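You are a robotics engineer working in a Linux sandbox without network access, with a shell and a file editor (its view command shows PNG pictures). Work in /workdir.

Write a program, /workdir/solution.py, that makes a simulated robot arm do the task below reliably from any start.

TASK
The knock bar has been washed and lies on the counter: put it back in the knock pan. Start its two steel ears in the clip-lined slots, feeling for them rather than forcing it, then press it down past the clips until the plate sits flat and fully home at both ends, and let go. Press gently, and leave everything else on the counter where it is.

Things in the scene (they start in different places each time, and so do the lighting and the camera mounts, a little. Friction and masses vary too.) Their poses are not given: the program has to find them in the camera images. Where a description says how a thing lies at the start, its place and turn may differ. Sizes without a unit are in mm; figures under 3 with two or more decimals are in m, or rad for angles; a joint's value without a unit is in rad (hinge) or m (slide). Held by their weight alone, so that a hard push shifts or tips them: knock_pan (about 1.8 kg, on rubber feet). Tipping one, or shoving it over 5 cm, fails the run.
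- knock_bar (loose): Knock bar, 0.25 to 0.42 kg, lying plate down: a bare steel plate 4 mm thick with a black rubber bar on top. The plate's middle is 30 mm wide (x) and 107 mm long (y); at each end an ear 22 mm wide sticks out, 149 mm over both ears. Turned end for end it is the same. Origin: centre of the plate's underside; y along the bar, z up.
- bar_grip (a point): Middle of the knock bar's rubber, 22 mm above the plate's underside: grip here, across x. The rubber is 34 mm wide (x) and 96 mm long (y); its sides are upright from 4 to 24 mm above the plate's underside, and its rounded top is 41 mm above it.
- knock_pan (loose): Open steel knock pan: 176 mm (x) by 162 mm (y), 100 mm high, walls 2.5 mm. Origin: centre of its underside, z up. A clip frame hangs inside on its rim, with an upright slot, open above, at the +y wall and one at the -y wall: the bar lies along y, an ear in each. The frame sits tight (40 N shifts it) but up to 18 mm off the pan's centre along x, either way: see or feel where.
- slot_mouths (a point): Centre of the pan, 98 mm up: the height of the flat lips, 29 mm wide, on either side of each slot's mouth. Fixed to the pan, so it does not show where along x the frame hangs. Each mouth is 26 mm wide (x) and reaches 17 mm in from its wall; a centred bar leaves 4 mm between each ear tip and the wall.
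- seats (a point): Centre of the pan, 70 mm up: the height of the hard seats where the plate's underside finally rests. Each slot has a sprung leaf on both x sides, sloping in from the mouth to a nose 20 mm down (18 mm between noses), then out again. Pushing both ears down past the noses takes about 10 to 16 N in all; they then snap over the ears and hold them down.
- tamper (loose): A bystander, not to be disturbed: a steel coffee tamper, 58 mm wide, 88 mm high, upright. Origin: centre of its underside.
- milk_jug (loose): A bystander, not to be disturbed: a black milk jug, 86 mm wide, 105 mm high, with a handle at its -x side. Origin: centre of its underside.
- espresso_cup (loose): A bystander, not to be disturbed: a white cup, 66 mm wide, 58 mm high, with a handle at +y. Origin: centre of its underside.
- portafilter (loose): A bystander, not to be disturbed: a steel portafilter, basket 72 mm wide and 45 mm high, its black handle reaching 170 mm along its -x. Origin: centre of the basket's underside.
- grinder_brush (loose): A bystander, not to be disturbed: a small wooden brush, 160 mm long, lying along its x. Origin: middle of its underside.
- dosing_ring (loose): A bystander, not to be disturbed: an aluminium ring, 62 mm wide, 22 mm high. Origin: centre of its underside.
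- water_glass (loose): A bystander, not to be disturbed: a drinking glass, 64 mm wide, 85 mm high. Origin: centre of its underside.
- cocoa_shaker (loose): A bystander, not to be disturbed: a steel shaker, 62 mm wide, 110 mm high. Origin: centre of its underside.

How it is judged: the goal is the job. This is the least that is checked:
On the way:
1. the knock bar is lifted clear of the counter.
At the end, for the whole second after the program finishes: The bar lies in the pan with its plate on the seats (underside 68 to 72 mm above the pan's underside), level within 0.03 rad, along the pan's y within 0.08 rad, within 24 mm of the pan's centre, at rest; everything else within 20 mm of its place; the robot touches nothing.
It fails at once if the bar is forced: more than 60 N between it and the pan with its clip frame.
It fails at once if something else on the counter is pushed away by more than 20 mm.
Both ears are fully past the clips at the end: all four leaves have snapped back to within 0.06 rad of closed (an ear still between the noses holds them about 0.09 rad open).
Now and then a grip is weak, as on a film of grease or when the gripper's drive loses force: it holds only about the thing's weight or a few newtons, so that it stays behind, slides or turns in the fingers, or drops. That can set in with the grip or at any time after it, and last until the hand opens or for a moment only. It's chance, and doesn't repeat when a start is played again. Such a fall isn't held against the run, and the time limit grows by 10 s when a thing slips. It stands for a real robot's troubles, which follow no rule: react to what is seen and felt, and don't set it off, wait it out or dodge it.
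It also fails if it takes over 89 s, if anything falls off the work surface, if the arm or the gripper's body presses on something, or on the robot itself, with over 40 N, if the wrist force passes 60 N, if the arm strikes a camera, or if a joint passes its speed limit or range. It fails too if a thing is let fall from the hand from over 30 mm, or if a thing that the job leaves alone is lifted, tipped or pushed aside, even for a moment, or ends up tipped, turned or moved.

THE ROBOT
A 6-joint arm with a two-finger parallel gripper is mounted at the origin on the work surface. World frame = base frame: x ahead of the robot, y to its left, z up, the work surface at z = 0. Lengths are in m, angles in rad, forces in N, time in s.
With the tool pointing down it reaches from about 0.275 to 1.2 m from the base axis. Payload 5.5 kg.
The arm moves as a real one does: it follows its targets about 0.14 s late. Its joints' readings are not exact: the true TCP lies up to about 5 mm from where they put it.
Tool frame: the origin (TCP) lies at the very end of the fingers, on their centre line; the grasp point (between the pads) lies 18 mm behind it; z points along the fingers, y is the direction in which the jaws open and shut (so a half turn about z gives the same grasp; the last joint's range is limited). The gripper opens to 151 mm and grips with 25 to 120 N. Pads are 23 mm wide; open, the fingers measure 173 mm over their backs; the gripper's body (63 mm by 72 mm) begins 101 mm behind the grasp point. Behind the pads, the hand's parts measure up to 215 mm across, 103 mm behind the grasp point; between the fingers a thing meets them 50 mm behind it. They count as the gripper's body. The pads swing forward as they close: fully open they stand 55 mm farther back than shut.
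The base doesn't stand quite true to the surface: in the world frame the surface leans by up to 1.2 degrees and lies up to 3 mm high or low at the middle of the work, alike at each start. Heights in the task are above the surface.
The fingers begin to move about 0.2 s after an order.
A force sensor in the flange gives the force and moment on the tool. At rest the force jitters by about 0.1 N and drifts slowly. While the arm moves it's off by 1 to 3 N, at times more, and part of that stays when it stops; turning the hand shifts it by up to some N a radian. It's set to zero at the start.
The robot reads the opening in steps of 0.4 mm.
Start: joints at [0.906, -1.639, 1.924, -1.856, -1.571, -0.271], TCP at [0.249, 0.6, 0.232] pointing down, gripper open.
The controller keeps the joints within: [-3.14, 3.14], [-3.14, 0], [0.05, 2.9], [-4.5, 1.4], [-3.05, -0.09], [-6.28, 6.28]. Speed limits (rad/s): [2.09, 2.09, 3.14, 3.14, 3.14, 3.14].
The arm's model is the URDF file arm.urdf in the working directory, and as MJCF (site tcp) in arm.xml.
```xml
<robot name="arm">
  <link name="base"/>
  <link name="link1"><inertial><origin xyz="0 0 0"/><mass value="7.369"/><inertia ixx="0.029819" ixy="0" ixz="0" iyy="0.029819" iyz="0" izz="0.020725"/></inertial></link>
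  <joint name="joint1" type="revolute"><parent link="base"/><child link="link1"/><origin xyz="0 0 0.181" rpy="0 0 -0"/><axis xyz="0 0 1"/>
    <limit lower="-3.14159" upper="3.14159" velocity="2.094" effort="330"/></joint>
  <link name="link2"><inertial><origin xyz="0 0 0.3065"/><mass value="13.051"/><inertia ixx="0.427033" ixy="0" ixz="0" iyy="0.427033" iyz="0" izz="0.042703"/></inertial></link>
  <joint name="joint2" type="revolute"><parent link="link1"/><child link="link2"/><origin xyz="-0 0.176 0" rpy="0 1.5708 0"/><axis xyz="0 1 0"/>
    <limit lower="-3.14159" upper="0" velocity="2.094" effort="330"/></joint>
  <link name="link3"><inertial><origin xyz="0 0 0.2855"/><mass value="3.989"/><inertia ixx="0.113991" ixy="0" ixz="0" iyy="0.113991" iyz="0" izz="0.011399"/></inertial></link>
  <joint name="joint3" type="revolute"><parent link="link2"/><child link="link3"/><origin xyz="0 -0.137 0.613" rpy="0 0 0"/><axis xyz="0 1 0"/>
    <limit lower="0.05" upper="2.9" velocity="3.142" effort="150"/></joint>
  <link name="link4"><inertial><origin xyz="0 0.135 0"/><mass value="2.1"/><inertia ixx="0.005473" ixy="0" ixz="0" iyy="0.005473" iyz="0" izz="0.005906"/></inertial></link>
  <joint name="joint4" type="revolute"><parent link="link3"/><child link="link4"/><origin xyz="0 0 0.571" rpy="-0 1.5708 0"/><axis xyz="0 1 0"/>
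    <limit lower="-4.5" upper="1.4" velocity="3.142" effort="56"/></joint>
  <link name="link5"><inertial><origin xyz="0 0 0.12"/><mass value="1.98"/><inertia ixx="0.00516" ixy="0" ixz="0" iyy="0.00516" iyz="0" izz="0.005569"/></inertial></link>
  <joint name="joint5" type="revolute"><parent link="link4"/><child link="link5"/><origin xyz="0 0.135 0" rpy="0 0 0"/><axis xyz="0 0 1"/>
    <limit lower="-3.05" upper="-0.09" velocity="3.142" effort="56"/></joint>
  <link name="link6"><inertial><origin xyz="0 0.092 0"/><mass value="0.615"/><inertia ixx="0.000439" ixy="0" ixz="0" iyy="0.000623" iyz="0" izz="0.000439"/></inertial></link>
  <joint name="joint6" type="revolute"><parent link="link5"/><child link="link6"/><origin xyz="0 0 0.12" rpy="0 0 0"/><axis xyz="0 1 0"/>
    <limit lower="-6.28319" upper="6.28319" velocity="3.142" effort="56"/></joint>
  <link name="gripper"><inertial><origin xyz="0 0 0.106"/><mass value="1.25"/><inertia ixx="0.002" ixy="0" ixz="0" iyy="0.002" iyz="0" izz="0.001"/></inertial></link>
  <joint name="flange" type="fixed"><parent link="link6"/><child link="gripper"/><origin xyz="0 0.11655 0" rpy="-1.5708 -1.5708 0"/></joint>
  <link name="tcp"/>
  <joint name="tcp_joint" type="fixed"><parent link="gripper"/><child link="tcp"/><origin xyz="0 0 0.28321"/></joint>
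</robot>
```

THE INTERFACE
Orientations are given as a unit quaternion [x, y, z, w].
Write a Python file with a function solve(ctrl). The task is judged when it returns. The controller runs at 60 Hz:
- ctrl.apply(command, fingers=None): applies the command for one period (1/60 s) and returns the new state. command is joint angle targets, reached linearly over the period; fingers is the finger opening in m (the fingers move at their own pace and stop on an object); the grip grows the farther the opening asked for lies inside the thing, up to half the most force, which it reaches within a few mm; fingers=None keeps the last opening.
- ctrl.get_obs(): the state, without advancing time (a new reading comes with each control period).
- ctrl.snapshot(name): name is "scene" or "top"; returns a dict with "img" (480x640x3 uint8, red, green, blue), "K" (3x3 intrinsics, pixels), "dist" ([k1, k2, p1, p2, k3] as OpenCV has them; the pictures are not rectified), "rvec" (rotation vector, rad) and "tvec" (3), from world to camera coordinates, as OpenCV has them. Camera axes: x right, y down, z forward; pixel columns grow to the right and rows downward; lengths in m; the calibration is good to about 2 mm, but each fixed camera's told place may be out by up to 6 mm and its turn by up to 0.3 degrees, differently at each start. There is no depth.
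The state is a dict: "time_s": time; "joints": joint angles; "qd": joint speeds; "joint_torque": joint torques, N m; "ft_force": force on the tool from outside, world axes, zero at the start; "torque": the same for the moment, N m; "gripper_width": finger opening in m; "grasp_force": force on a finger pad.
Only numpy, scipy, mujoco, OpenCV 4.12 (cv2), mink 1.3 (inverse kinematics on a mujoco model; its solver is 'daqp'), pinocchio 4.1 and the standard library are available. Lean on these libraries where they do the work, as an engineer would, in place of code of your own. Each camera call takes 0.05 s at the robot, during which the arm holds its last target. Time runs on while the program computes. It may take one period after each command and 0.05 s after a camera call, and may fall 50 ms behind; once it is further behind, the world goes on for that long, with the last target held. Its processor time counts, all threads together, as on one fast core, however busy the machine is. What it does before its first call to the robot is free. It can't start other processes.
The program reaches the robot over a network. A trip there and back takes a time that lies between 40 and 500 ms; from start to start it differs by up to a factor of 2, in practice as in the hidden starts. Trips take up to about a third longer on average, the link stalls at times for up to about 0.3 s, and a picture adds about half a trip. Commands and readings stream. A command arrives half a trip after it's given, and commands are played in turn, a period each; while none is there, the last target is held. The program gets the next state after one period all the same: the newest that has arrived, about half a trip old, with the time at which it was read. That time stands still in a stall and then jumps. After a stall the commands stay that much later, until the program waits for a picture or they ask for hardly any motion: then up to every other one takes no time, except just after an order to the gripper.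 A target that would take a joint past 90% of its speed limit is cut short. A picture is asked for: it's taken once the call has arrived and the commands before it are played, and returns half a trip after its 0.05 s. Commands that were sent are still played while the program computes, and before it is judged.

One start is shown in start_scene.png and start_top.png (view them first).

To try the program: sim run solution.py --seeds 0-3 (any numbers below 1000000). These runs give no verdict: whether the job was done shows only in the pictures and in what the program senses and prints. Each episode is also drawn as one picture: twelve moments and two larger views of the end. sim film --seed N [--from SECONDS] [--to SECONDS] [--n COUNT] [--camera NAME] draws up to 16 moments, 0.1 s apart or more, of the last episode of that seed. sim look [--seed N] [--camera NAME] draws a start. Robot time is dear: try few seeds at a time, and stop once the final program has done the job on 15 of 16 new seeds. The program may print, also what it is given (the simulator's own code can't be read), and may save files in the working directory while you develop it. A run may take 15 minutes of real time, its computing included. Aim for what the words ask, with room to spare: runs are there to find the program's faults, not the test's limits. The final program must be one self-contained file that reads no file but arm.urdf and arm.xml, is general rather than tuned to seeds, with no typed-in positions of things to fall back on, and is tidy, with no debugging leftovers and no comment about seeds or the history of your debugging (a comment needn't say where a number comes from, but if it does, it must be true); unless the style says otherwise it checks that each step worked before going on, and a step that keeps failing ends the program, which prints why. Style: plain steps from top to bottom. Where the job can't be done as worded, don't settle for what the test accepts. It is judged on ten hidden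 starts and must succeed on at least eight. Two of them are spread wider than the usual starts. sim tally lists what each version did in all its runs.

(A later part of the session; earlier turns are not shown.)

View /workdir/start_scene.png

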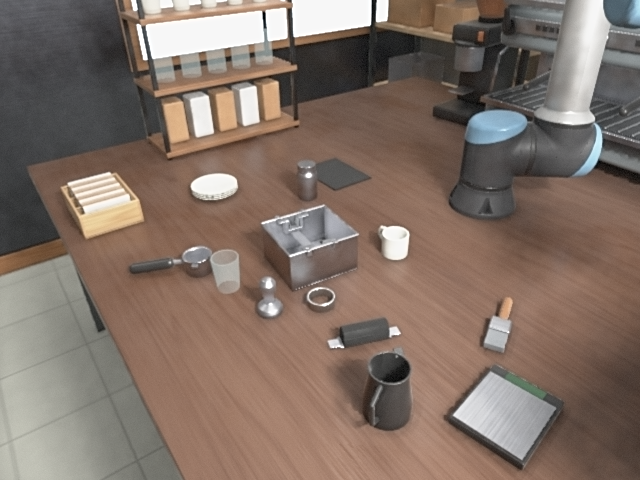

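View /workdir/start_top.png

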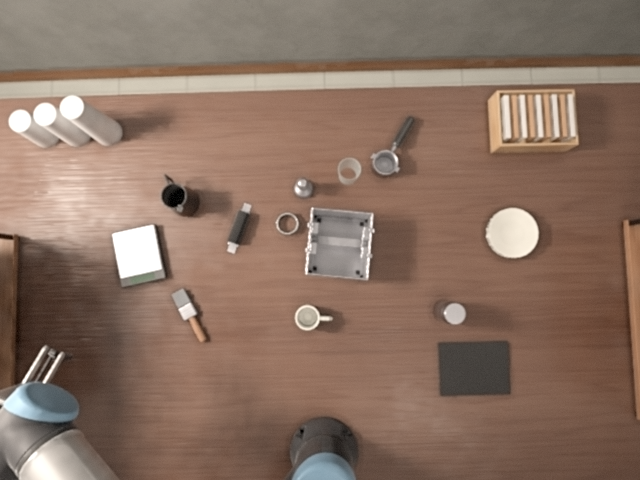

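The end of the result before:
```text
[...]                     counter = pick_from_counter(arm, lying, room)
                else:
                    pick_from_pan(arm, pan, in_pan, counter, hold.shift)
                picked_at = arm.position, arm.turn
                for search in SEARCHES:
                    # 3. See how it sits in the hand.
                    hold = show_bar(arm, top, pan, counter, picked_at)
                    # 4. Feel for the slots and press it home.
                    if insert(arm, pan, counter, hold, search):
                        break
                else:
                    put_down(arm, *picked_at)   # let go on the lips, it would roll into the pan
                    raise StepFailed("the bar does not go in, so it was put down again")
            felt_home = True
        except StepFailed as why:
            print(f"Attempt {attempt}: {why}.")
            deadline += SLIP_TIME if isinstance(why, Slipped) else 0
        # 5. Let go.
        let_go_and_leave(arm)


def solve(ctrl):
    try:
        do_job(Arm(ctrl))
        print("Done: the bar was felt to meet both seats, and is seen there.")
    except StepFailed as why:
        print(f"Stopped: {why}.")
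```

```bash
cd /workdir && cat solution.py
```

```bash
cd /workdir && sim run solution.py --seeds 200-203
```

```text
"""Put the knock bar back into the clips of the knock pan.

Look, pick the bar up, show it to the cameras beside the pan (which cancels the
errors of cameras, arm and grip), feel for the slots, press it home, let go, look again.
"""
from collections import namedtuple

import cv2
import mink
import mujoco
import numpy as np
from scipy.ndimage import map_coordinates
from scipy.optimize import minimize
from scipy.spatial.transform import Rotation

# Sizes of the things, m. A bar's position is that of the middle of its underside.
RIM_X, RIM_Y, RIM_Z = 0.0878, 0.081, 0.100
LIP_Z, SEAT_Z = 0.098, 0.070
EAR_X, EAR_Y, PLATE = 0.011, 0.0745, 0.004
RUBBER_X, RUBBER_Y, RUBBER_TOP = 0.017, 0.048, 0.041

# The hand.
DT = 1 / 60
UP = np.array([0.0, 0.0, 1.0])
OPEN, SHUT = 0.060, 0.020   # openings to go round the rubber and to grip it
OPEN_TIPS = 0.006           # how far the fingertips stand behind the TCP at OPEN
GRIP_Z = 0.004              # the TCP's height above the bar's underside
MOMENT_ARM = 0.400          # moments are read about a point this far behind the TCP
ARM_STIFFNESS = 15000.0     # N/m, at least, as the joint readings show it
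FINGERS = (OPEN / 2 + 0.011, 0.012)    # the open hand's half sizes, across and along the bar, low down
KNUCKLES = (OPEN / 2 + 0.033, 0.024)   # and where it is widest
SQUARING_PUSH = 0.012
TRAVEL_Z, CARRY_Z = 0.20, 0.14
JOINT_SPEEDS = 0.65 * np.array([2.09, 2.09, 3.14, 3.14, 3.14, 3.14])

# Forces, N.
TOUCH_FORCE = 2.0           # something is touched
FEEL_FORCE = 9.0            # the ears have stopped on the lips
HOME_FORCE = 18.0           # more than the clips take in all
END_FORCE = 8.0             # as much as one end's clip can take
MOST_FORCE = 26.0           # the press stops here in any case

SEARCHES = ((0, 0.003, -0.003), (0, 0.003, -0.003, 0.006, -0.006))   # offsets across the slots, m
ATTEMPTS, TIME_LIMIT, SLIP_TIME = 5, 89.0, 10.0


class StepFailed(Exception):
    """A step did not work; the text says why."""


class Slipped(StepFailed):
    """The grip gave way."""


class Blocked(StepFailed):
    """The ears stopped at the mouths; load_y is where along the bar the load bore."""

    def __init__(self, load_y):
        super().__init__("the ears stop at the mouths of the slots")
        self.load_y = load_y


# ---------------------------------------------------------------- geometry

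def rot(axis, angle):
    return Rotation.from_euler(axis, angle).as_matrix()


def place(pose, points):
    """Points of a thing that lies at pose = (x, y, yaw), in the world."""
    c, s = np.cos(pose[2]), np.sin(pose[2])
    return np.asarray(points) @ [[c, s, 0], [-s, c, 0], [0, 0, 1]] + [pose[0], pose[1], 0]


def half_turn_near(yaw, other):
    """The yaw, give or take half turns, that lies nearest to the other."""
    return other + (yaw - other + np.pi / 2) % np.pi - np.pi / 2


def mirrored(points):
    """Points of one quadrant, repeated in all four."""
    points = np.asarray(points)
    return np.concatenate([points * [sx, sy, 1][:points.shape[1]] for sx in (1, -1) for sy in (1, -1)])


def shifts(reach, step):
    """Poses (x, y, 0) on a square grid."""
    span = np.arange(-reach, reach + step / 2, step)
    return np.array([[x, y, 0] for x in span for y in span])


def refine(score, start, steps):
    """The nearest maximum of score; steps gives each parameter's scale."""
    n = len(start)
    fit = minimize(lambda p: -score(start + p * steps), np.zeros(n), method="Nelder-Mead",
                   options=dict(initial_simplex=np.vstack([np.zeros(n), np.eye(n)]),
                                xatol=0.05, fatol=np.inf))
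    return start + fit.x * steps


# ------------------------------------------------------------------ vision

CELL = 0.003
GRID = np.stack(np.meshgrid(np.arange(0.15, 1.0, CELL), np.arange(-0.62, 0.62, CELL)), axis=-1)
RIM = mirrored(np.r_[np.linspace([0.003, RIM_Y, RIM_Z], [RIM_X - 0.006, RIM_Y, RIM_Z], 14),
                     np.linspace([RIM_X, 0.003, RIM_Z], [RIM_X, RIM_Y - 0.006, RIM_Z], 14)])
SHEEN = 0.0015   # the rubber's dark part looks this much smaller than it is, all round
RUBBER = mirrored([[RUBBER_X - SHEEN, RUBBER_Y - SHEEN, PLATE + SHEEN]] + [
    [(RUBBER_X - SHEEN) * np.cos(a), RUBBER_Y - SHEEN, RUBBER_TOP - RUBBER_X + (RUBBER_X - SHEEN) * np.sin(a)]
    for a in np.linspace(0, np.pi / 2, 6)])

# pose: in the top camera's world; scene_pose: in the scene camera's; slot_x: the frame's offset.
Pan = namedtuple("Pan", "pose scene_pose slot_x")


class View:
    """One picture, split into the layers that tell steel, rubber and wood apart."""

    def __init__(self, shot):
        self.K, self.dist = np.array(shot["K"], float), np.ravel(shot["dist"])
        self.R = cv2.Rodrigues(np.array(shot["rvec"], float))[0]
        self.t = np.ravel(shot["tvec"])
        self.eye = -self.R.T @ self.t
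        self.rgb = red, green, blue = cv2.split(np.asarray(shot["img"], np.float32))
        self.light = np.minimum(np.minimum(red, green), blue)
        self.warm = (red - (green + blue) / 2) / (red + 10)   # high on wood, low on anything grey
        self.ridge = np.clip(self.light - cv2.GaussianBlur(self.light, (0, 0), 1.5), -8, 25)
        self.step = cv2.magnitude(cv2.Sobel(self.warm, -1, 1, 0), cv2.Sobel(self.warm, -1, 0, 1)) / 8
        self.wood = float(np.median(self.sample(self.warm, place((0.55, 0, 0), shifts(0.3, 0.02)))))

    def project(self, points):
        cam = points @ self.R.T + self.t
        x, y = cam[..., 0] / cam[..., 2], cam[..., 1] / cam[..., 2]
        k1, k2, p1, p2, k3 = self.dist
        r2 = x * x + y * y
        radial = 1 + r2 * (k1 + r2 * (k2 + r2 * k3))
        u = x * radial + 2 * p1 * x * y + p2 * (r2 + 2 * x * x)
        v = y * radial + 2 * p2 * x * y + p1 * (r2 + 2 * y * y)
        return np.stack([u, v], axis=-1) * np.diag(self.K)[:2] + self.K[:2, 2]

    @staticmethod
    def pixels(layer, uv):
        return map_coordinates(layer, [uv[..., 1], uv[..., 0]], output=float, order=1, mode="nearest")

    def sample(self, layer, points):
        return self.pixels(layer, self.project(points))

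    def plans(self, z, *layers):
        """The layers as seen from straight above, on GRID at height z."""
        uv = self.project(np.dstack([GRID, np.full(GRID.shape[:2], z)])).astype(np.float32)
        return [cv2.remap(layer, uv, None, cv2.INTER_LINEAR) for layer in layers]


def around(plan, cells, yaw, offsets):
    """For each grid cell, the plan's values at the offsets, turned by yaw."""
    step = np.rint(np.asarray(offsets)[:, :2] @ rot("z", yaw)[:2, :2].T / CELL).astype(int)
    index = (cells[:, 0] * plan.shape[1] + cells[:, 1])[:, None] + step[:, 1] * plan.shape[1] + step[:, 0]
    return plan.take(index, mode="clip")


def best_pose(score, cells, yaw_step):
    """The (x, y, yaw) that scores highest among the cells, and its score."""
    if len(cells) == 0:
        return None, 0.0
    yaws = np.radians(np.arange(-90, 90, yaw_step))
    scores = np.array([score(yaw) for yaw in yaws])
    k, i = np.unravel_index(scores.argmax(), scores.shape)
    return np.r_[GRID[tuple(cells[i])], yaws[k]], scores[k, i]


def fit_rim(view, pose, reach, step_weight=0):
    """The pose, within reach, at which the rim lies on bright lines and, by step_weight, on steps of colour."""
    def on_rim(p):
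        points = place(p, RIM)
        return view.sample(view.ridge, points).mean() + step_weight * view.sample(view.step, points).mean()
    return refine(on_rim, max(pose + shifts(reach, 0.003), key=on_rim), np.array([0.001, 0.001, 0.01]))


def find_pan(top, scene):
    """The pan is a thin bright rectangle round a grey patch; the frame shows by its hooks and lips."""
    ridge, warm = top.plans(RIM_Z, top.ridge, top.warm)
    grey = (warm < 0.7 * top.wood).astype(np.float32)
    cells = np.argwhere((cv2.blur(grey, (37, 37)) > 0.8) & (cv2.blur(grey, (81, 81)) < 0.9))
    pose, score = best_pose(lambda yaw: around(ridge, cells, yaw, RIM[::2]).mean(axis=1), cells, 2)
    if score < 6:
        raise StepFailed("the pan is not to be seen")
    pose = fit_rim(top, pose, 0.003)

    hook_y, lip_ys = RIM_Y + 0.0045, (0.065, 0.069, 0.073)
    bright = mirrored([[x, hook_y, RIM_Z] for x in (0.031, 0.034, 0.037) * 2]
                      + [[x, y, LIP_Z] for x in (0.0155, 0.0395) for y in lip_ys])
    dim = mirrored([[x, hook_y, RIM_Z] for x in (0.021, 0.024, 0.027, 0.041, 0.044, 0.047)]
                   + [[x, y, LIP_Z] for x in (0.0105, 0.0445) for y in lip_ys])
    offsets = np.arange(-0.024, 0.024, 0.00025)
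    moved = offsets[:, None, None] * [1, 0, 0]
    contrast = (top.sample(top.light, place(pose, bright + moved))
                - top.sample(top.light, place(pose, dim + moved))).mean(axis=1)
    if contrast.max() < 12:
        raise StepFailed("the clip frame is not to be seen")
    return Pan(pose, fit_rim(scene, pose, 0.03, step_weight=400), offsets[contrast.argmax()])


def ear_edges(margin):
    """Points just inside and just outside the sides and tips of the ears, one row an edge."""
    side = np.linspace([EAR_X, 0.060, PLATE / 2], [EAR_X, EAR_Y - 0.003, PLATE / 2], 5)
    tip = np.linspace([0.0, EAR_Y, PLATE / 2], [EAR_X - 0.003, EAR_Y, PLATE / 2], 5)
    return [mirrored(np.r_[side + [m, 0, 0], tip + [0, m, 0]]).reshape(8, 5, 3) for m in (-margin, margin)]


def ear_greyness(view, to_world):
    """How much greyer than its surroundings the less clear of the two ears is; 1 is steel on wood."""
    inside, outside = (np.minimum(view.sample(view.warm, to_world(p)), view.wood) for p in WIDE_EDGES)
    return (outside - inside).reshape(2, 2, -1).mean(axis=(0, 2)).min() / view.wood


def ear_sharpness(view, to_world):
    """How strong a step of colour lies along the ears' edges."""
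    uv = view.project(to_world(NARROW_EDGES))
    inside, outside = np.stack([view.pixels(layer, uv).mean(axis=-1) for layer in view.rgb], axis=-1)
    return np.sqrt(np.linalg.norm(outside - inside, axis=-1)).mean()


WIDE_EDGES, NARROW_EDGES = ear_edges(0.004), np.array(ear_edges(0.0015))


def find_bar_on_counter(top):
    """The bar is a dark grey strip between two bright ears, with wood round it. None if there is none."""
    warm, light = (cv2.blur(plan, (3, 3)) for plan in top.plans(0.02, top.warm, top.light))
    light = np.log(light + 10)
    cells = np.argwhere((warm < 0.75 * top.wood) & (light < np.median(light) + 0.35))
    cells = cells[cells.sum(axis=1) % 2 == 0]
    rubber = [[0, y] for y in np.linspace(-0.034, 0.034, 5)]
    ears = [[0, -0.063], [0, 0.063]]
    beside = mirrored([[0.028, 0.015], [0.028, 0.04], [0.022, 0.065], [0.004, 0.087]])

    def score(yaw):
        bright = around(light, cells, yaw, ears).min(axis=1) - around(light, cells, yaw, rubber).max(axis=1)
        grey = around(warm, cells, yaw, beside).mean(axis=1) - around(warm, cells, yaw, rubber + ears).max(axis=1)
        return np.clip(bright, 0, 0.7) * np.clip(grey / top.wood, 0, 0.7)

    pose, found = best_pose(score, cells, 5)
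    if found < 0.12:
        return None
    pose = refine(lambda p: ear_greyness(top, lambda e: place(p, e)), pose, np.array([0.002, 0.002, 0.03]))
    return refine(lambda p: ear_sharpness(top, lambda e: place(p, e)), pose, np.array([0.001, 0.001, 0.01]))


def plan_room(top, scene, pan, pose):
    """None if the hand has room to grip the bar on the counter by its middle.

    Else (across, along, aside), in the bar's frame: where to grip it instead, and how far to move it clear.
    """
    box = mirrored([[RUBBER_X + 0.009, EAR_Y + 0.009, z] for z in (0, RUBBER_TOP)])
    in_top = (top.warm < 0.7 * top.wood).astype(np.uint8)
    cv2.fillConvexPoly(in_top, cv2.convexHull(np.rint(top.project(place(pose, box))).astype(np.int32)), 0)
    in_scene = cv2.dilate((cv2.blur(scene.warm, (3, 3)) < 0.75 * scene.wood).astype(np.uint8), np.ones((9, 9)))
    spots = shifts(0.12, 0.004)

    def things_at(z):
        points = place(pose, spots + z * UP)
        return spots[(top.sample(in_top, points) > 0.6)
                     & (scene.sample(in_scene, points + (pan.scene_pose - pan.pose) * [1, 1, 0]) > 0.5), :2]

    low, tall = things_at(0.02), np.concatenate([things_at(z) for z in (0.07, 0.09, 0.11)])

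    def clearance(things, middle, half_sizes):
        gaps = np.abs(things - middle) - half_sizes
        return (np.linalg.norm(np.maximum(gaps, 0), axis=1) + np.minimum(gaps.max(axis=1), 0)).min(initial=0.02)

    def hand_clearance(across, along):
        return min(clearance(tall, (across, along), KNUCKLES), clearance(low, (across, along), FINGERS))

    def least_clearance(plan):
        across, along, aside = plan
        last = aside + np.copysign(SQUARING_PUSH, aside)
        return min(hand_clearance(across, along), clearance(low, (last, 0), (RUBBER_X, EAR_Y)) + 0.005,
                   *(hand_clearance(*p) + 0.006 for p in ((aside, along), (aside, 0), (last, 0))))

    middle = hand_clearance(0, 0)
    if middle > 0.012:
        return None
    best = max(((across, along, aside) for across in (-0.004, 0, 0.004) for along in (-0.038, -0.02, 0.02, 0.038)
                for aside in (-0.025, -0.012, 0.012, 0.025)),
               key=lambda plan: least_clearance(plan) - np.abs(plan) @ [0.4, 0.05, 0.05])
    room = best if least_clearance(best) > middle + 0.003 else None
    grip = room[:2] if room else (0, 0)
    rim = ((place(pan.pose, RIM) - pose) @ rot("z", pose[2]))[:, :2]
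    if clearance(rim, grip, KNUCKLES) < 0 or clearance(low, grip, FINGERS) < -0.008:
        raise StepFailed("the bar lies too close to something for the hand to reach it")
    return room


def pitched(points, pitch):
    """Points of the bar after it has turned between the pads."""
    pivot = 0.015 * UP
    return (points - pivot) @ rot("x", pitch).T + pivot


def find_held_bar(top, position, turn):
    """The held bar's pitch in the fingers, and how far the top camera sees it from where the arm puts it.

    None if its ears are not to be seen.
    """
    def to_world(p):
        return lambda e: pitched(e, p[2]) @ turn.T + position + [p[0], p[1], 0]

    def greyness(p):
        return ear_greyness(top, to_world(p))

    def sharpness(p):
        return ear_sharpness(top, to_world(p))

    rough = max(shifts(0.024, 0.004), key=greyness)
    if greyness(rough) < 0.15:
        rough = max((s + [0, 0, pitch] for s in shifts(0.02, 0.005) for pitch in (-0.7, -0.45, -0.2, 0.2, 0.45, 0.7)),
                    key=greyness)
    rough = refine(greyness, rough, np.array([0.002, 0.002, 0.05]))
    if greyness(rough) < 0.15:
        return None
    fine = refine(sharpness, rough, np.array([0.0007, 0.0007, 0.03]))
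    # Either fit alone can be a tenth of a radian out, so a pitch counts only if both show it.
    turned = min(rough[2], fine[2]) > 0.15 or max(rough[2], fine[2]) < -0.15
    pitch = fine[2] if turned else 0.0
    start = max(np.r_[rough[:2], pitch] + shifts(0.006, 0.001), key=sharpness)
    shift = refine(lambda xy: sharpness(np.r_[xy, pitch]), start[:2], np.full(2, 0.0005))
< truncated lines 326-414 >
...f.target.update(np.array(self.state["joints"]))
        self.position, self.turn = self.home = self.measured()
        self.fingers = None
        self.zero, self.sag = np.zeros(6), np.zeros(3)

    def measured(self):
        self.actual.update(np.array(self.state["joints"]))
        pose = self.actual.get_transform_frame_to_world("tcp", "site")
        return np.array(pose.translation()), pose.rotation().as_matrix()

    def wrench(self):
        return np.r_[self.state["ft_force"], self.state["torque"]] - self.zero

    def look(self, camera):
        return View(self.ctrl.snapshot(camera))

    def step(self, position=None, turn=None):
        """One control period."""
        self.position = self.position if position is None else np.array(position)
        self.turn = self.turn if turn is None else turn
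        self.task.set_target(mink.SE3.from_rotation_and_translation(mink.SO3.from_matrix(self.turn), self.position))
        for _ in range(2):
            self.target.integrate_inplace(mink.solve_ik(self.target, [self.task], 1.0, "daqp", damping=1e-8), 1.0)
        self.state = self.ctrl.apply(self.target.q.copy(), self.fingers)

    def move(self, position, turn=None, speed=0.5):
        start, start_turn = self.position, self.turn
        swing = np.zeros(3) if turn is None else Rotation.from_matrix(turn @ start_turn.T).as_rotvec()
        distance, angle = np.linalg.norm(position - start), np.linalg.norm(swing)
        duration = max(1.5 * distance / speed, np.sqrt(5 * distance), 1.3 * angle, np.sqrt(1.5 * angle), 0.15)
        u, pace = 0.0, 1.0
        while u < 1:
            u = min(u + pace * DT / duration, 1)
            s, before = u * u * (3 - 2 * u), self.target.q.copy()
            self.step(start + s * (position - start), Rotation.from_rotvec(s * swing).as_matrix() @ start_turn)
            share = (np.abs(self.target.q - before) / DT / JOINT_SPEEDS).max()
            pace = np.clip(pace / (share + 1e-9), 0.2, 1)

    def move_to_height(self, z, speed=0.5):
        self.move(np.r_[self.position[:2], z], speed=speed)

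    def wait(self, condition, lasting, timeout=3.0):
        """Hold still until the readings have met the condition for some time; False if they never do."""
        since = None
        for _ in range(int(timeout / DT)):
            self.step()
            if not condition():
                since = None
            elif since is None:
                since = self.state["time_s"]
            elif self.state["time_s"] - since >= lasting:
                return True
        return False

    def settle(self):
        self.wait(lambda: np.abs(self.state["joints"] - self.target.q).max() < 0.002
                  and np.abs(self.state["qd"]).max() < 0.008, 0.1)

    def tare(self):
        """Come to rest, touching nothing, and take the readings there as zero."""
        self.settle()
        readings = []
        for _ in range(10):
            self.step()
            readings.append(self.wrench())
        self.zero = self.zero + np.mean(readings, axis=0)
        self.sag = self.measured()[0] - self.position

    def descend(self, z, speed, enough, give_way=False):
        """Go down to z. If enough(wrench) holds before that, stop and return (height, wrench) there.

        The target never runs far ahead of the readings, so that a stalled link can't build up force.
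        With give_way the hand yields to forces from the side.
        """
        recent = []
        for _ in range(int((4 * abs(self.position[2] - z) / speed + 3) / DT)):
            recent = recent[-2:] + [self.wrench()]
            wrench = np.mean(recent, axis=0)
            height = self.measured()[0][2] - self.sag[2]
            if enough(wrench) or np.linalg.norm(wrench[:2]) > 15:
                self.step(np.r_[self.position[:2], height])
                return height, wrench
            lead = height - self.position[2] - max(wrench[2], 0) / ARM_STIFFNESS
            if self.position[2] <= z:
                return None
            velocity = -speed * UP if lead < 0.4 * speed else np.zeros(3)
            side = np.linalg.norm(wrench[:2])
            if give_way and side > 1 and lead < 0.6 * speed:
                velocity[:2] = wrench[:2] / side * min(0.0002 * (side - 1), 0.001)
            self.step(self.position + velocity * DT)
        raise StepFailed("the arm does not follow its targets")

    def open(self, width):
        self.fingers = width
        if not self.wait(lambda: abs(self.state["gripper_width"] - width) < 0.002, 0.03):
            raise StepFailed("the fingers do not reach their opening")

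    def grip(self):
        self.fingers = SHUT
        return self.wait(lambda: self.holding() and self.state["grasp_force"] > 40, 0.15, timeout=2.0)

    def holding(self):
        return SHUT + 0.003 < self.state["gripper_width"] < 0.037


# --------------------------------------------------------------- the steps

# How far the held bar has turned between the pads, and how far the top camera sees it from where the arm puts it.
Hold = namedtuple("Hold", "pitch shift")
TRUE_HOLD = Hold(0.0, np.zeros(3))


def touching(wrench):
    return wrench[2] > TOUCH_FORCE


def check_held(arm):
    if not arm.holding():
        raise Slipped("the bar slipped out of the fingers")


def hand_pose(position, turn, hold):
    """Where the hand goes for the top camera to see the bar at this pose."""
    tcp = position - hold.shift + turn @ pitched(GRIP_Z * UP, -hold.pitch)
    return tcp, turn @ rot("x", -hold.pitch) @ HAND


def reach_over(arm, position, yaw):
    arm.fingers = OPEN
    arm.move(np.r_[position[:2], TRAVEL_Z], rot("z", yaw) @ HAND)
    arm.open(OPEN)


def feel_counter(arm):
    """Lower the fingers round the bar until their tips touch the counter; return its height."""
    arm.move_to_height(0.009 - OPEN_TIPS, speed=0.25)
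    arm.tare()
    contact = arm.descend(-0.015 - OPEN_TIPS, 0.0016, touching)
    if contact is None:
        raise StepFailed("the counter is not to be felt")
    return contact[0] + OPEN_TIPS


def grip_firmly(arm):
    arm.settle()
    if not arm.grip():
        arm.open(OPEN)
        if not arm.grip():
            raise StepFailed("the fingers get no firm grip on the bar")


def pick_from_counter(arm, pose, room):
    """Grip the bar at pose = (x, y, yaw), first moving it clear if room says so; return the counter's height."""
    across, along, aside = room or (0, 0, 0)
    reach_over(arm, place(pose, [across, along, 0]), pose[2])
    counter = feel_counter(arm)
    height = counter + GRIP_Z
    arm.move_to_height(height, speed=0.1)
    if room:
        grip_firmly(arm)
        arm.move_to_height(height + 0.002)
        arm.move(place(pose, [aside, along, height + 0.002]), speed=0.06)
        arm.settle()
        arm.open(0.048)
        arm.move(place(pose, [aside, 0, height]), speed=0.08)
        # A grip near the end skews the bar; a push with the flat of a pad squares it again.
        arm.move(place(pose, [aside + np.copysign(SQUARING_PUSH, aside), 0, height]), speed=0.03)
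    grip_firmly(arm)
    return counter


def pick_from_pan(arm, pan, bar, counter, shift):
    """Grip a bar that lies on the pan, and ease it out of any clip that holds it."""
    x, y, yaw, z = bar
    reach_over(arm, place(pan.pose, [x, y, 0]) - shift, pan.pose[2] + yaw)
    arm.move_to_height(counter + z + GRIP_Z, speed=0.1)
    grip_firmly(arm)
    arm.move_to_height(arm.position[2] + 0.02, speed=0.025)


def put_down(arm, position, turn):
    """Lower the held bar where it was picked up, until it touches."""
    arm.move_to_height(max(arm.position[2], CARRY_Z + 0.01), speed=0.2)
    arm.move(np.r_[position[:2], max(arm.position[2], position[2] + 0.04)], turn, speed=0.4)
    arm.move_to_height(position[2] + 0.04, speed=0.2)
    arm.tare()
    check_held(arm)
    if not arm.descend(position[2] + 0.018, 0.008, touching):
        arm.descend(position[2] - 0.025, 0.003, touching)


def show_bar(arm, top, pan, counter, picked_at):
    """Lift the bar and show it to the top camera near the pan; return its Hold."""
    arm.move_to_height(counter + CARRY_Z + GRIP_Z, speed=0.25)
    check_held(arm)
    for position, turn in showing_places(top, pan, arm.position):
        arm.move(*hand_pose(position + counter * UP, turn, TRUE_HOLD), speed=0.4)
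        arm.settle()
        check_held(arm)
        seen = find_held_bar(arm.look("top"), position, turn)
        if seen is not None:
            return Hold(*seen)
    put_down(arm, *picked_at)
    raise StepFailed("the held bar is not to be seen, so it was put down again")


def press(arm, pan, ground, least_travel):
    """Feel the bar into the slots and push it down until both ends bear on the seats.

    ground is the TCP's height that would put the bar's underside on the counter.
    A stop less than least_travel below the first touch is not the seats.
    """
    across = rot("z", pan.pose[2])[:, 0]
    lever = MOMENT_ARM * arm.turn[:, 2]

    def load_y(wrench):
        return (wrench[3:] - np.cross(lever, wrench[:3])) @ across / max(wrench[2], 1)

    def on_both_seats(wrench):
        lighter_end = wrench[2] * (1 - abs(load_y(wrench)) / (EAR_Y - 0.006)) / 2
        return wrench[2] > HOME_FORCE and lighter_end > END_FORCE

    def enough(wrench):
        if touching(wrench):
            touches.append(arm.position[2])
        if arm.position[2] > ground + LIP_Z - 0.007:
            return wrench[2] > FEEL_FORCE
        return on_both_seats(wrench) or wrench[2] > MOST_FORCE

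    touches = []
    contact = (arm.descend(ground + SEAT_Z + 0.009, 0.004, enough, give_way=True)
               or arm.descend(ground + SEAT_Z - 0.010, 0.0018, enough, give_way=True))
    if contact is None:
        raise Slipped("the bar gives way in the fingers instead of meeting the seats")
    height, wrench = contact
    if height > ground + SEAT_Z + 0.014 or not touches or touches[0] - touches[-1] < least_travel:
        raise Blocked(load_y(wrench))
    if not on_both_seats(wrench):
        raise StepFailed("the bar does not bear evenly on both seats")


def insert(arm, pan, counter, hold, search):
    """Carry the bar over the slots and press it home, trying the offsets of search in turn; False if none fits."""
    hover = RIM_Z + 0.028
    level = rot("z", pan.pose[2])
    position, turn = hand_pose(place(pan.pose, [pan.slot_x, 0, counter + hover]), level, hold)
    ground = position[2] - hover
    arm.move(position, turn, speed=0.3)
    arm.settle()
    check_held(arm)

    # The bar may have slid down in the fingers, or the pan may stand higher than where the bar lay.
    seen = fit_height(arm.look("scene"), pan, np.array([pan.slot_x, 0, 0, hover]),
                      np.arange(hover - 0.026, hover + 0.008, 0.001))[3]
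    ground += max(hover - seen - 0.003, 0)

    tries = [(x, 0) for x in search]
    while tries:
        x, y = tries.pop(0)
        arm.move_to_height(ground + LIP_Z + 0.009, speed=0.1)
        arm.move(np.r_[position[:2], arm.position[2]] + level @ [x, y, 0])
        arm.tare()
        check_held(arm)
        try:
            press(arm, pan, ground, least_travel=0.008)
            return True
        except Blocked as blocked:
            if (x, y) == (0, 0) and abs(blocked.load_y) > 0.045:   # one ear alone: it may be on the rim
                tries.insert(0, (0, -np.copysign(0.0035, blocked.load_y)))
    print("The ears do not find the slots.")
    return False


def press_with_fingertips(arm, pan, bar, counter, shift):
    """Press home, with the shut fingers on its rubber, a bar that already sits in the slots."""
    ground = counter + RUBBER_TOP
    arm.fingers = 0.0
    arm.move(place(pan.pose, [pan.slot_x, 0, TRAVEL_Z]) - shift, rot("z", pan.pose[2] - np.pi / 2) @ HAND)
    arm.open(0.0)
    arm.move_to_height(ground + bar[3] + 0.016, speed=0.15)
    arm.tare()
    press(arm, pan, ground, least_travel=0)


def let_go_and_leave(arm):
    if arm.fingers == SHUT:
        arm.open(0.052)
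    arm.move_to_height(TRAVEL_Z, speed=0.25)
    arm.move(*arm.home)
    arm.settle()


def in_slots(pan, bar):
    if bar is None:
        return False
    x, y, yaw, z = bar
    return abs(x - pan.slot_x) < 0.005 and abs(y) < 0.007 and abs(yaw) < 0.06 and SEAT_Z - 0.012 < z < LIP_Z - 0.003


def do_job(arm):
    empty, counter, hold = None, 0.0, TRUE_HOLD
    felt_home = fingertips_tried = False
    deadline = TIME_LIMIT

    for attempt in range(1, ATTEMPTS + 2):
        # 1. Look, with the arm out of the way.
        top, scene = arm.look("top"), arm.look("scene")
        pan = find_pan(top, scene)
        in_pan = find_bar_in_pan(top, scene, empty, pan) if empty else None
        empty = empty or top
        if felt_home and in_pan is not None and SEAT_Z - 0.012 < in_pan[3] < SEAT_Z + 0.009:
            return
        if attempt > ATTEMPTS or arm.state["time_s"] > deadline - 18:
            raise StepFailed("the bar is not known to be home, and no time or attempt is left")
        lying = find_bar_on_counter(top) if in_pan is None else None
        if lying is not None:
            lying[2] = half_turn_near(lying[2], pan.pose[2])
            room = plan_room(top, scene, pan, lying)
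        elif in_pan is None or in_pan[3] < SEAT_Z - 0.012:
            raise StepFailed("the bar is not to be seen lying anywhere that it can be gripped")

        felt_home = False
        try:
            if in_slots(pan, in_pan) and not fingertips_tried:
                # An earlier attempt left it in the slots: only the press remains.
                fingertips_tried = True
                press_with_fingertips(arm, pan, in_pan, counter, hold.shift)
            else:
                # 2. Grip it, on the counter or where it fell on the pan.
                fingertips_tried = False
                if in_pan is None:
                    counter = pick_from_counter(arm, lying, room)
                else:
                    pick_from_pan(arm, pan, in_pan, counter, hold.shift)
                picked_at = arm.position, arm.turn
                for search in SEARCHES:
                    # 3. See how it sits in the hand.
                    hold = show_bar(arm, top, pan, counter, picked_at)
                    # 4. Feel for the slots and press it home.
                    if insert(arm, pan, counter, hold, search):
                        break
                else:
                    put_down(arm, *picked_at)   # let go on the lips, it would roll into the pan
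                    raise StepFailed("the bar does not go in, so it was put down again")
            felt_home = True
        except StepFailed as why:
            print(f"Attempt {attempt}: {why}.")
            deadline += SLIP_TIME if isinstance(why, Slipped) else 0
        # 5. Let go.
        let_go_and_leave(arm)


def solve(ctrl):
    try:
        do_job(Arm(ctrl))
        print("Done: the bar was felt to meet both seats, and is seen there.")
    except StepFailed as why:
        print(f"Stopped: {why}.")
```

```text
seed 200: ran (45.43 s, 0.33 s of it while the program computed)
  peaks (forces smoothed over 0.04 s; joint_speed as a share of its limit): {'wrist_N': 24.57, 'joint_speed': 0.54}
  printed:
    Done: the bar was felt to meet both seats, and is seen there.
seed 201: ran (55.99 s, 0.23 s of it while the program computed)
  peaks (forces smoothed over 0.04 s; joint_speed as a share of its limit): {'wrist_N': 29.79, 'joint_speed': 0.57}
  printed:
    Done: the bar was felt to meet both seats, and is seen there.
seed 202: ran (56.98 s, 0.17 s of it while the program computed)
  peaks (forces smoothed over 0.04 s; joint_speed as a share of its limit): {'wrist_N': 29.2, 'joint_speed': 0.55}
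  printed:
    Done: the bar was felt to meet both seats, and is seen there.
seed 203: ran (42.5 s, 0.2 s of it while the program computed)
  peaks (forces smoothed over 0.04 s; joint_speed as a share of its limit): {'wrist_N': 26.18, 'joint_speed': 0.6}
  printed:
    Done: the bar was felt to meet both seats, and is seen there.
seed 200 drawn, picture: /workdir/pics/film_53_200.png
seed 201 drawn, picture: /workdir/pics/film_53_201.png
seed 202 drawn, picture: /workdir/pics/film_53_202.png
seed 203 drawn, picture: /workdir/pics/film_53_203.png
4 run
```

View /workdir/pics/film_53_201.png

View /workdir/pics/film_53_202.png

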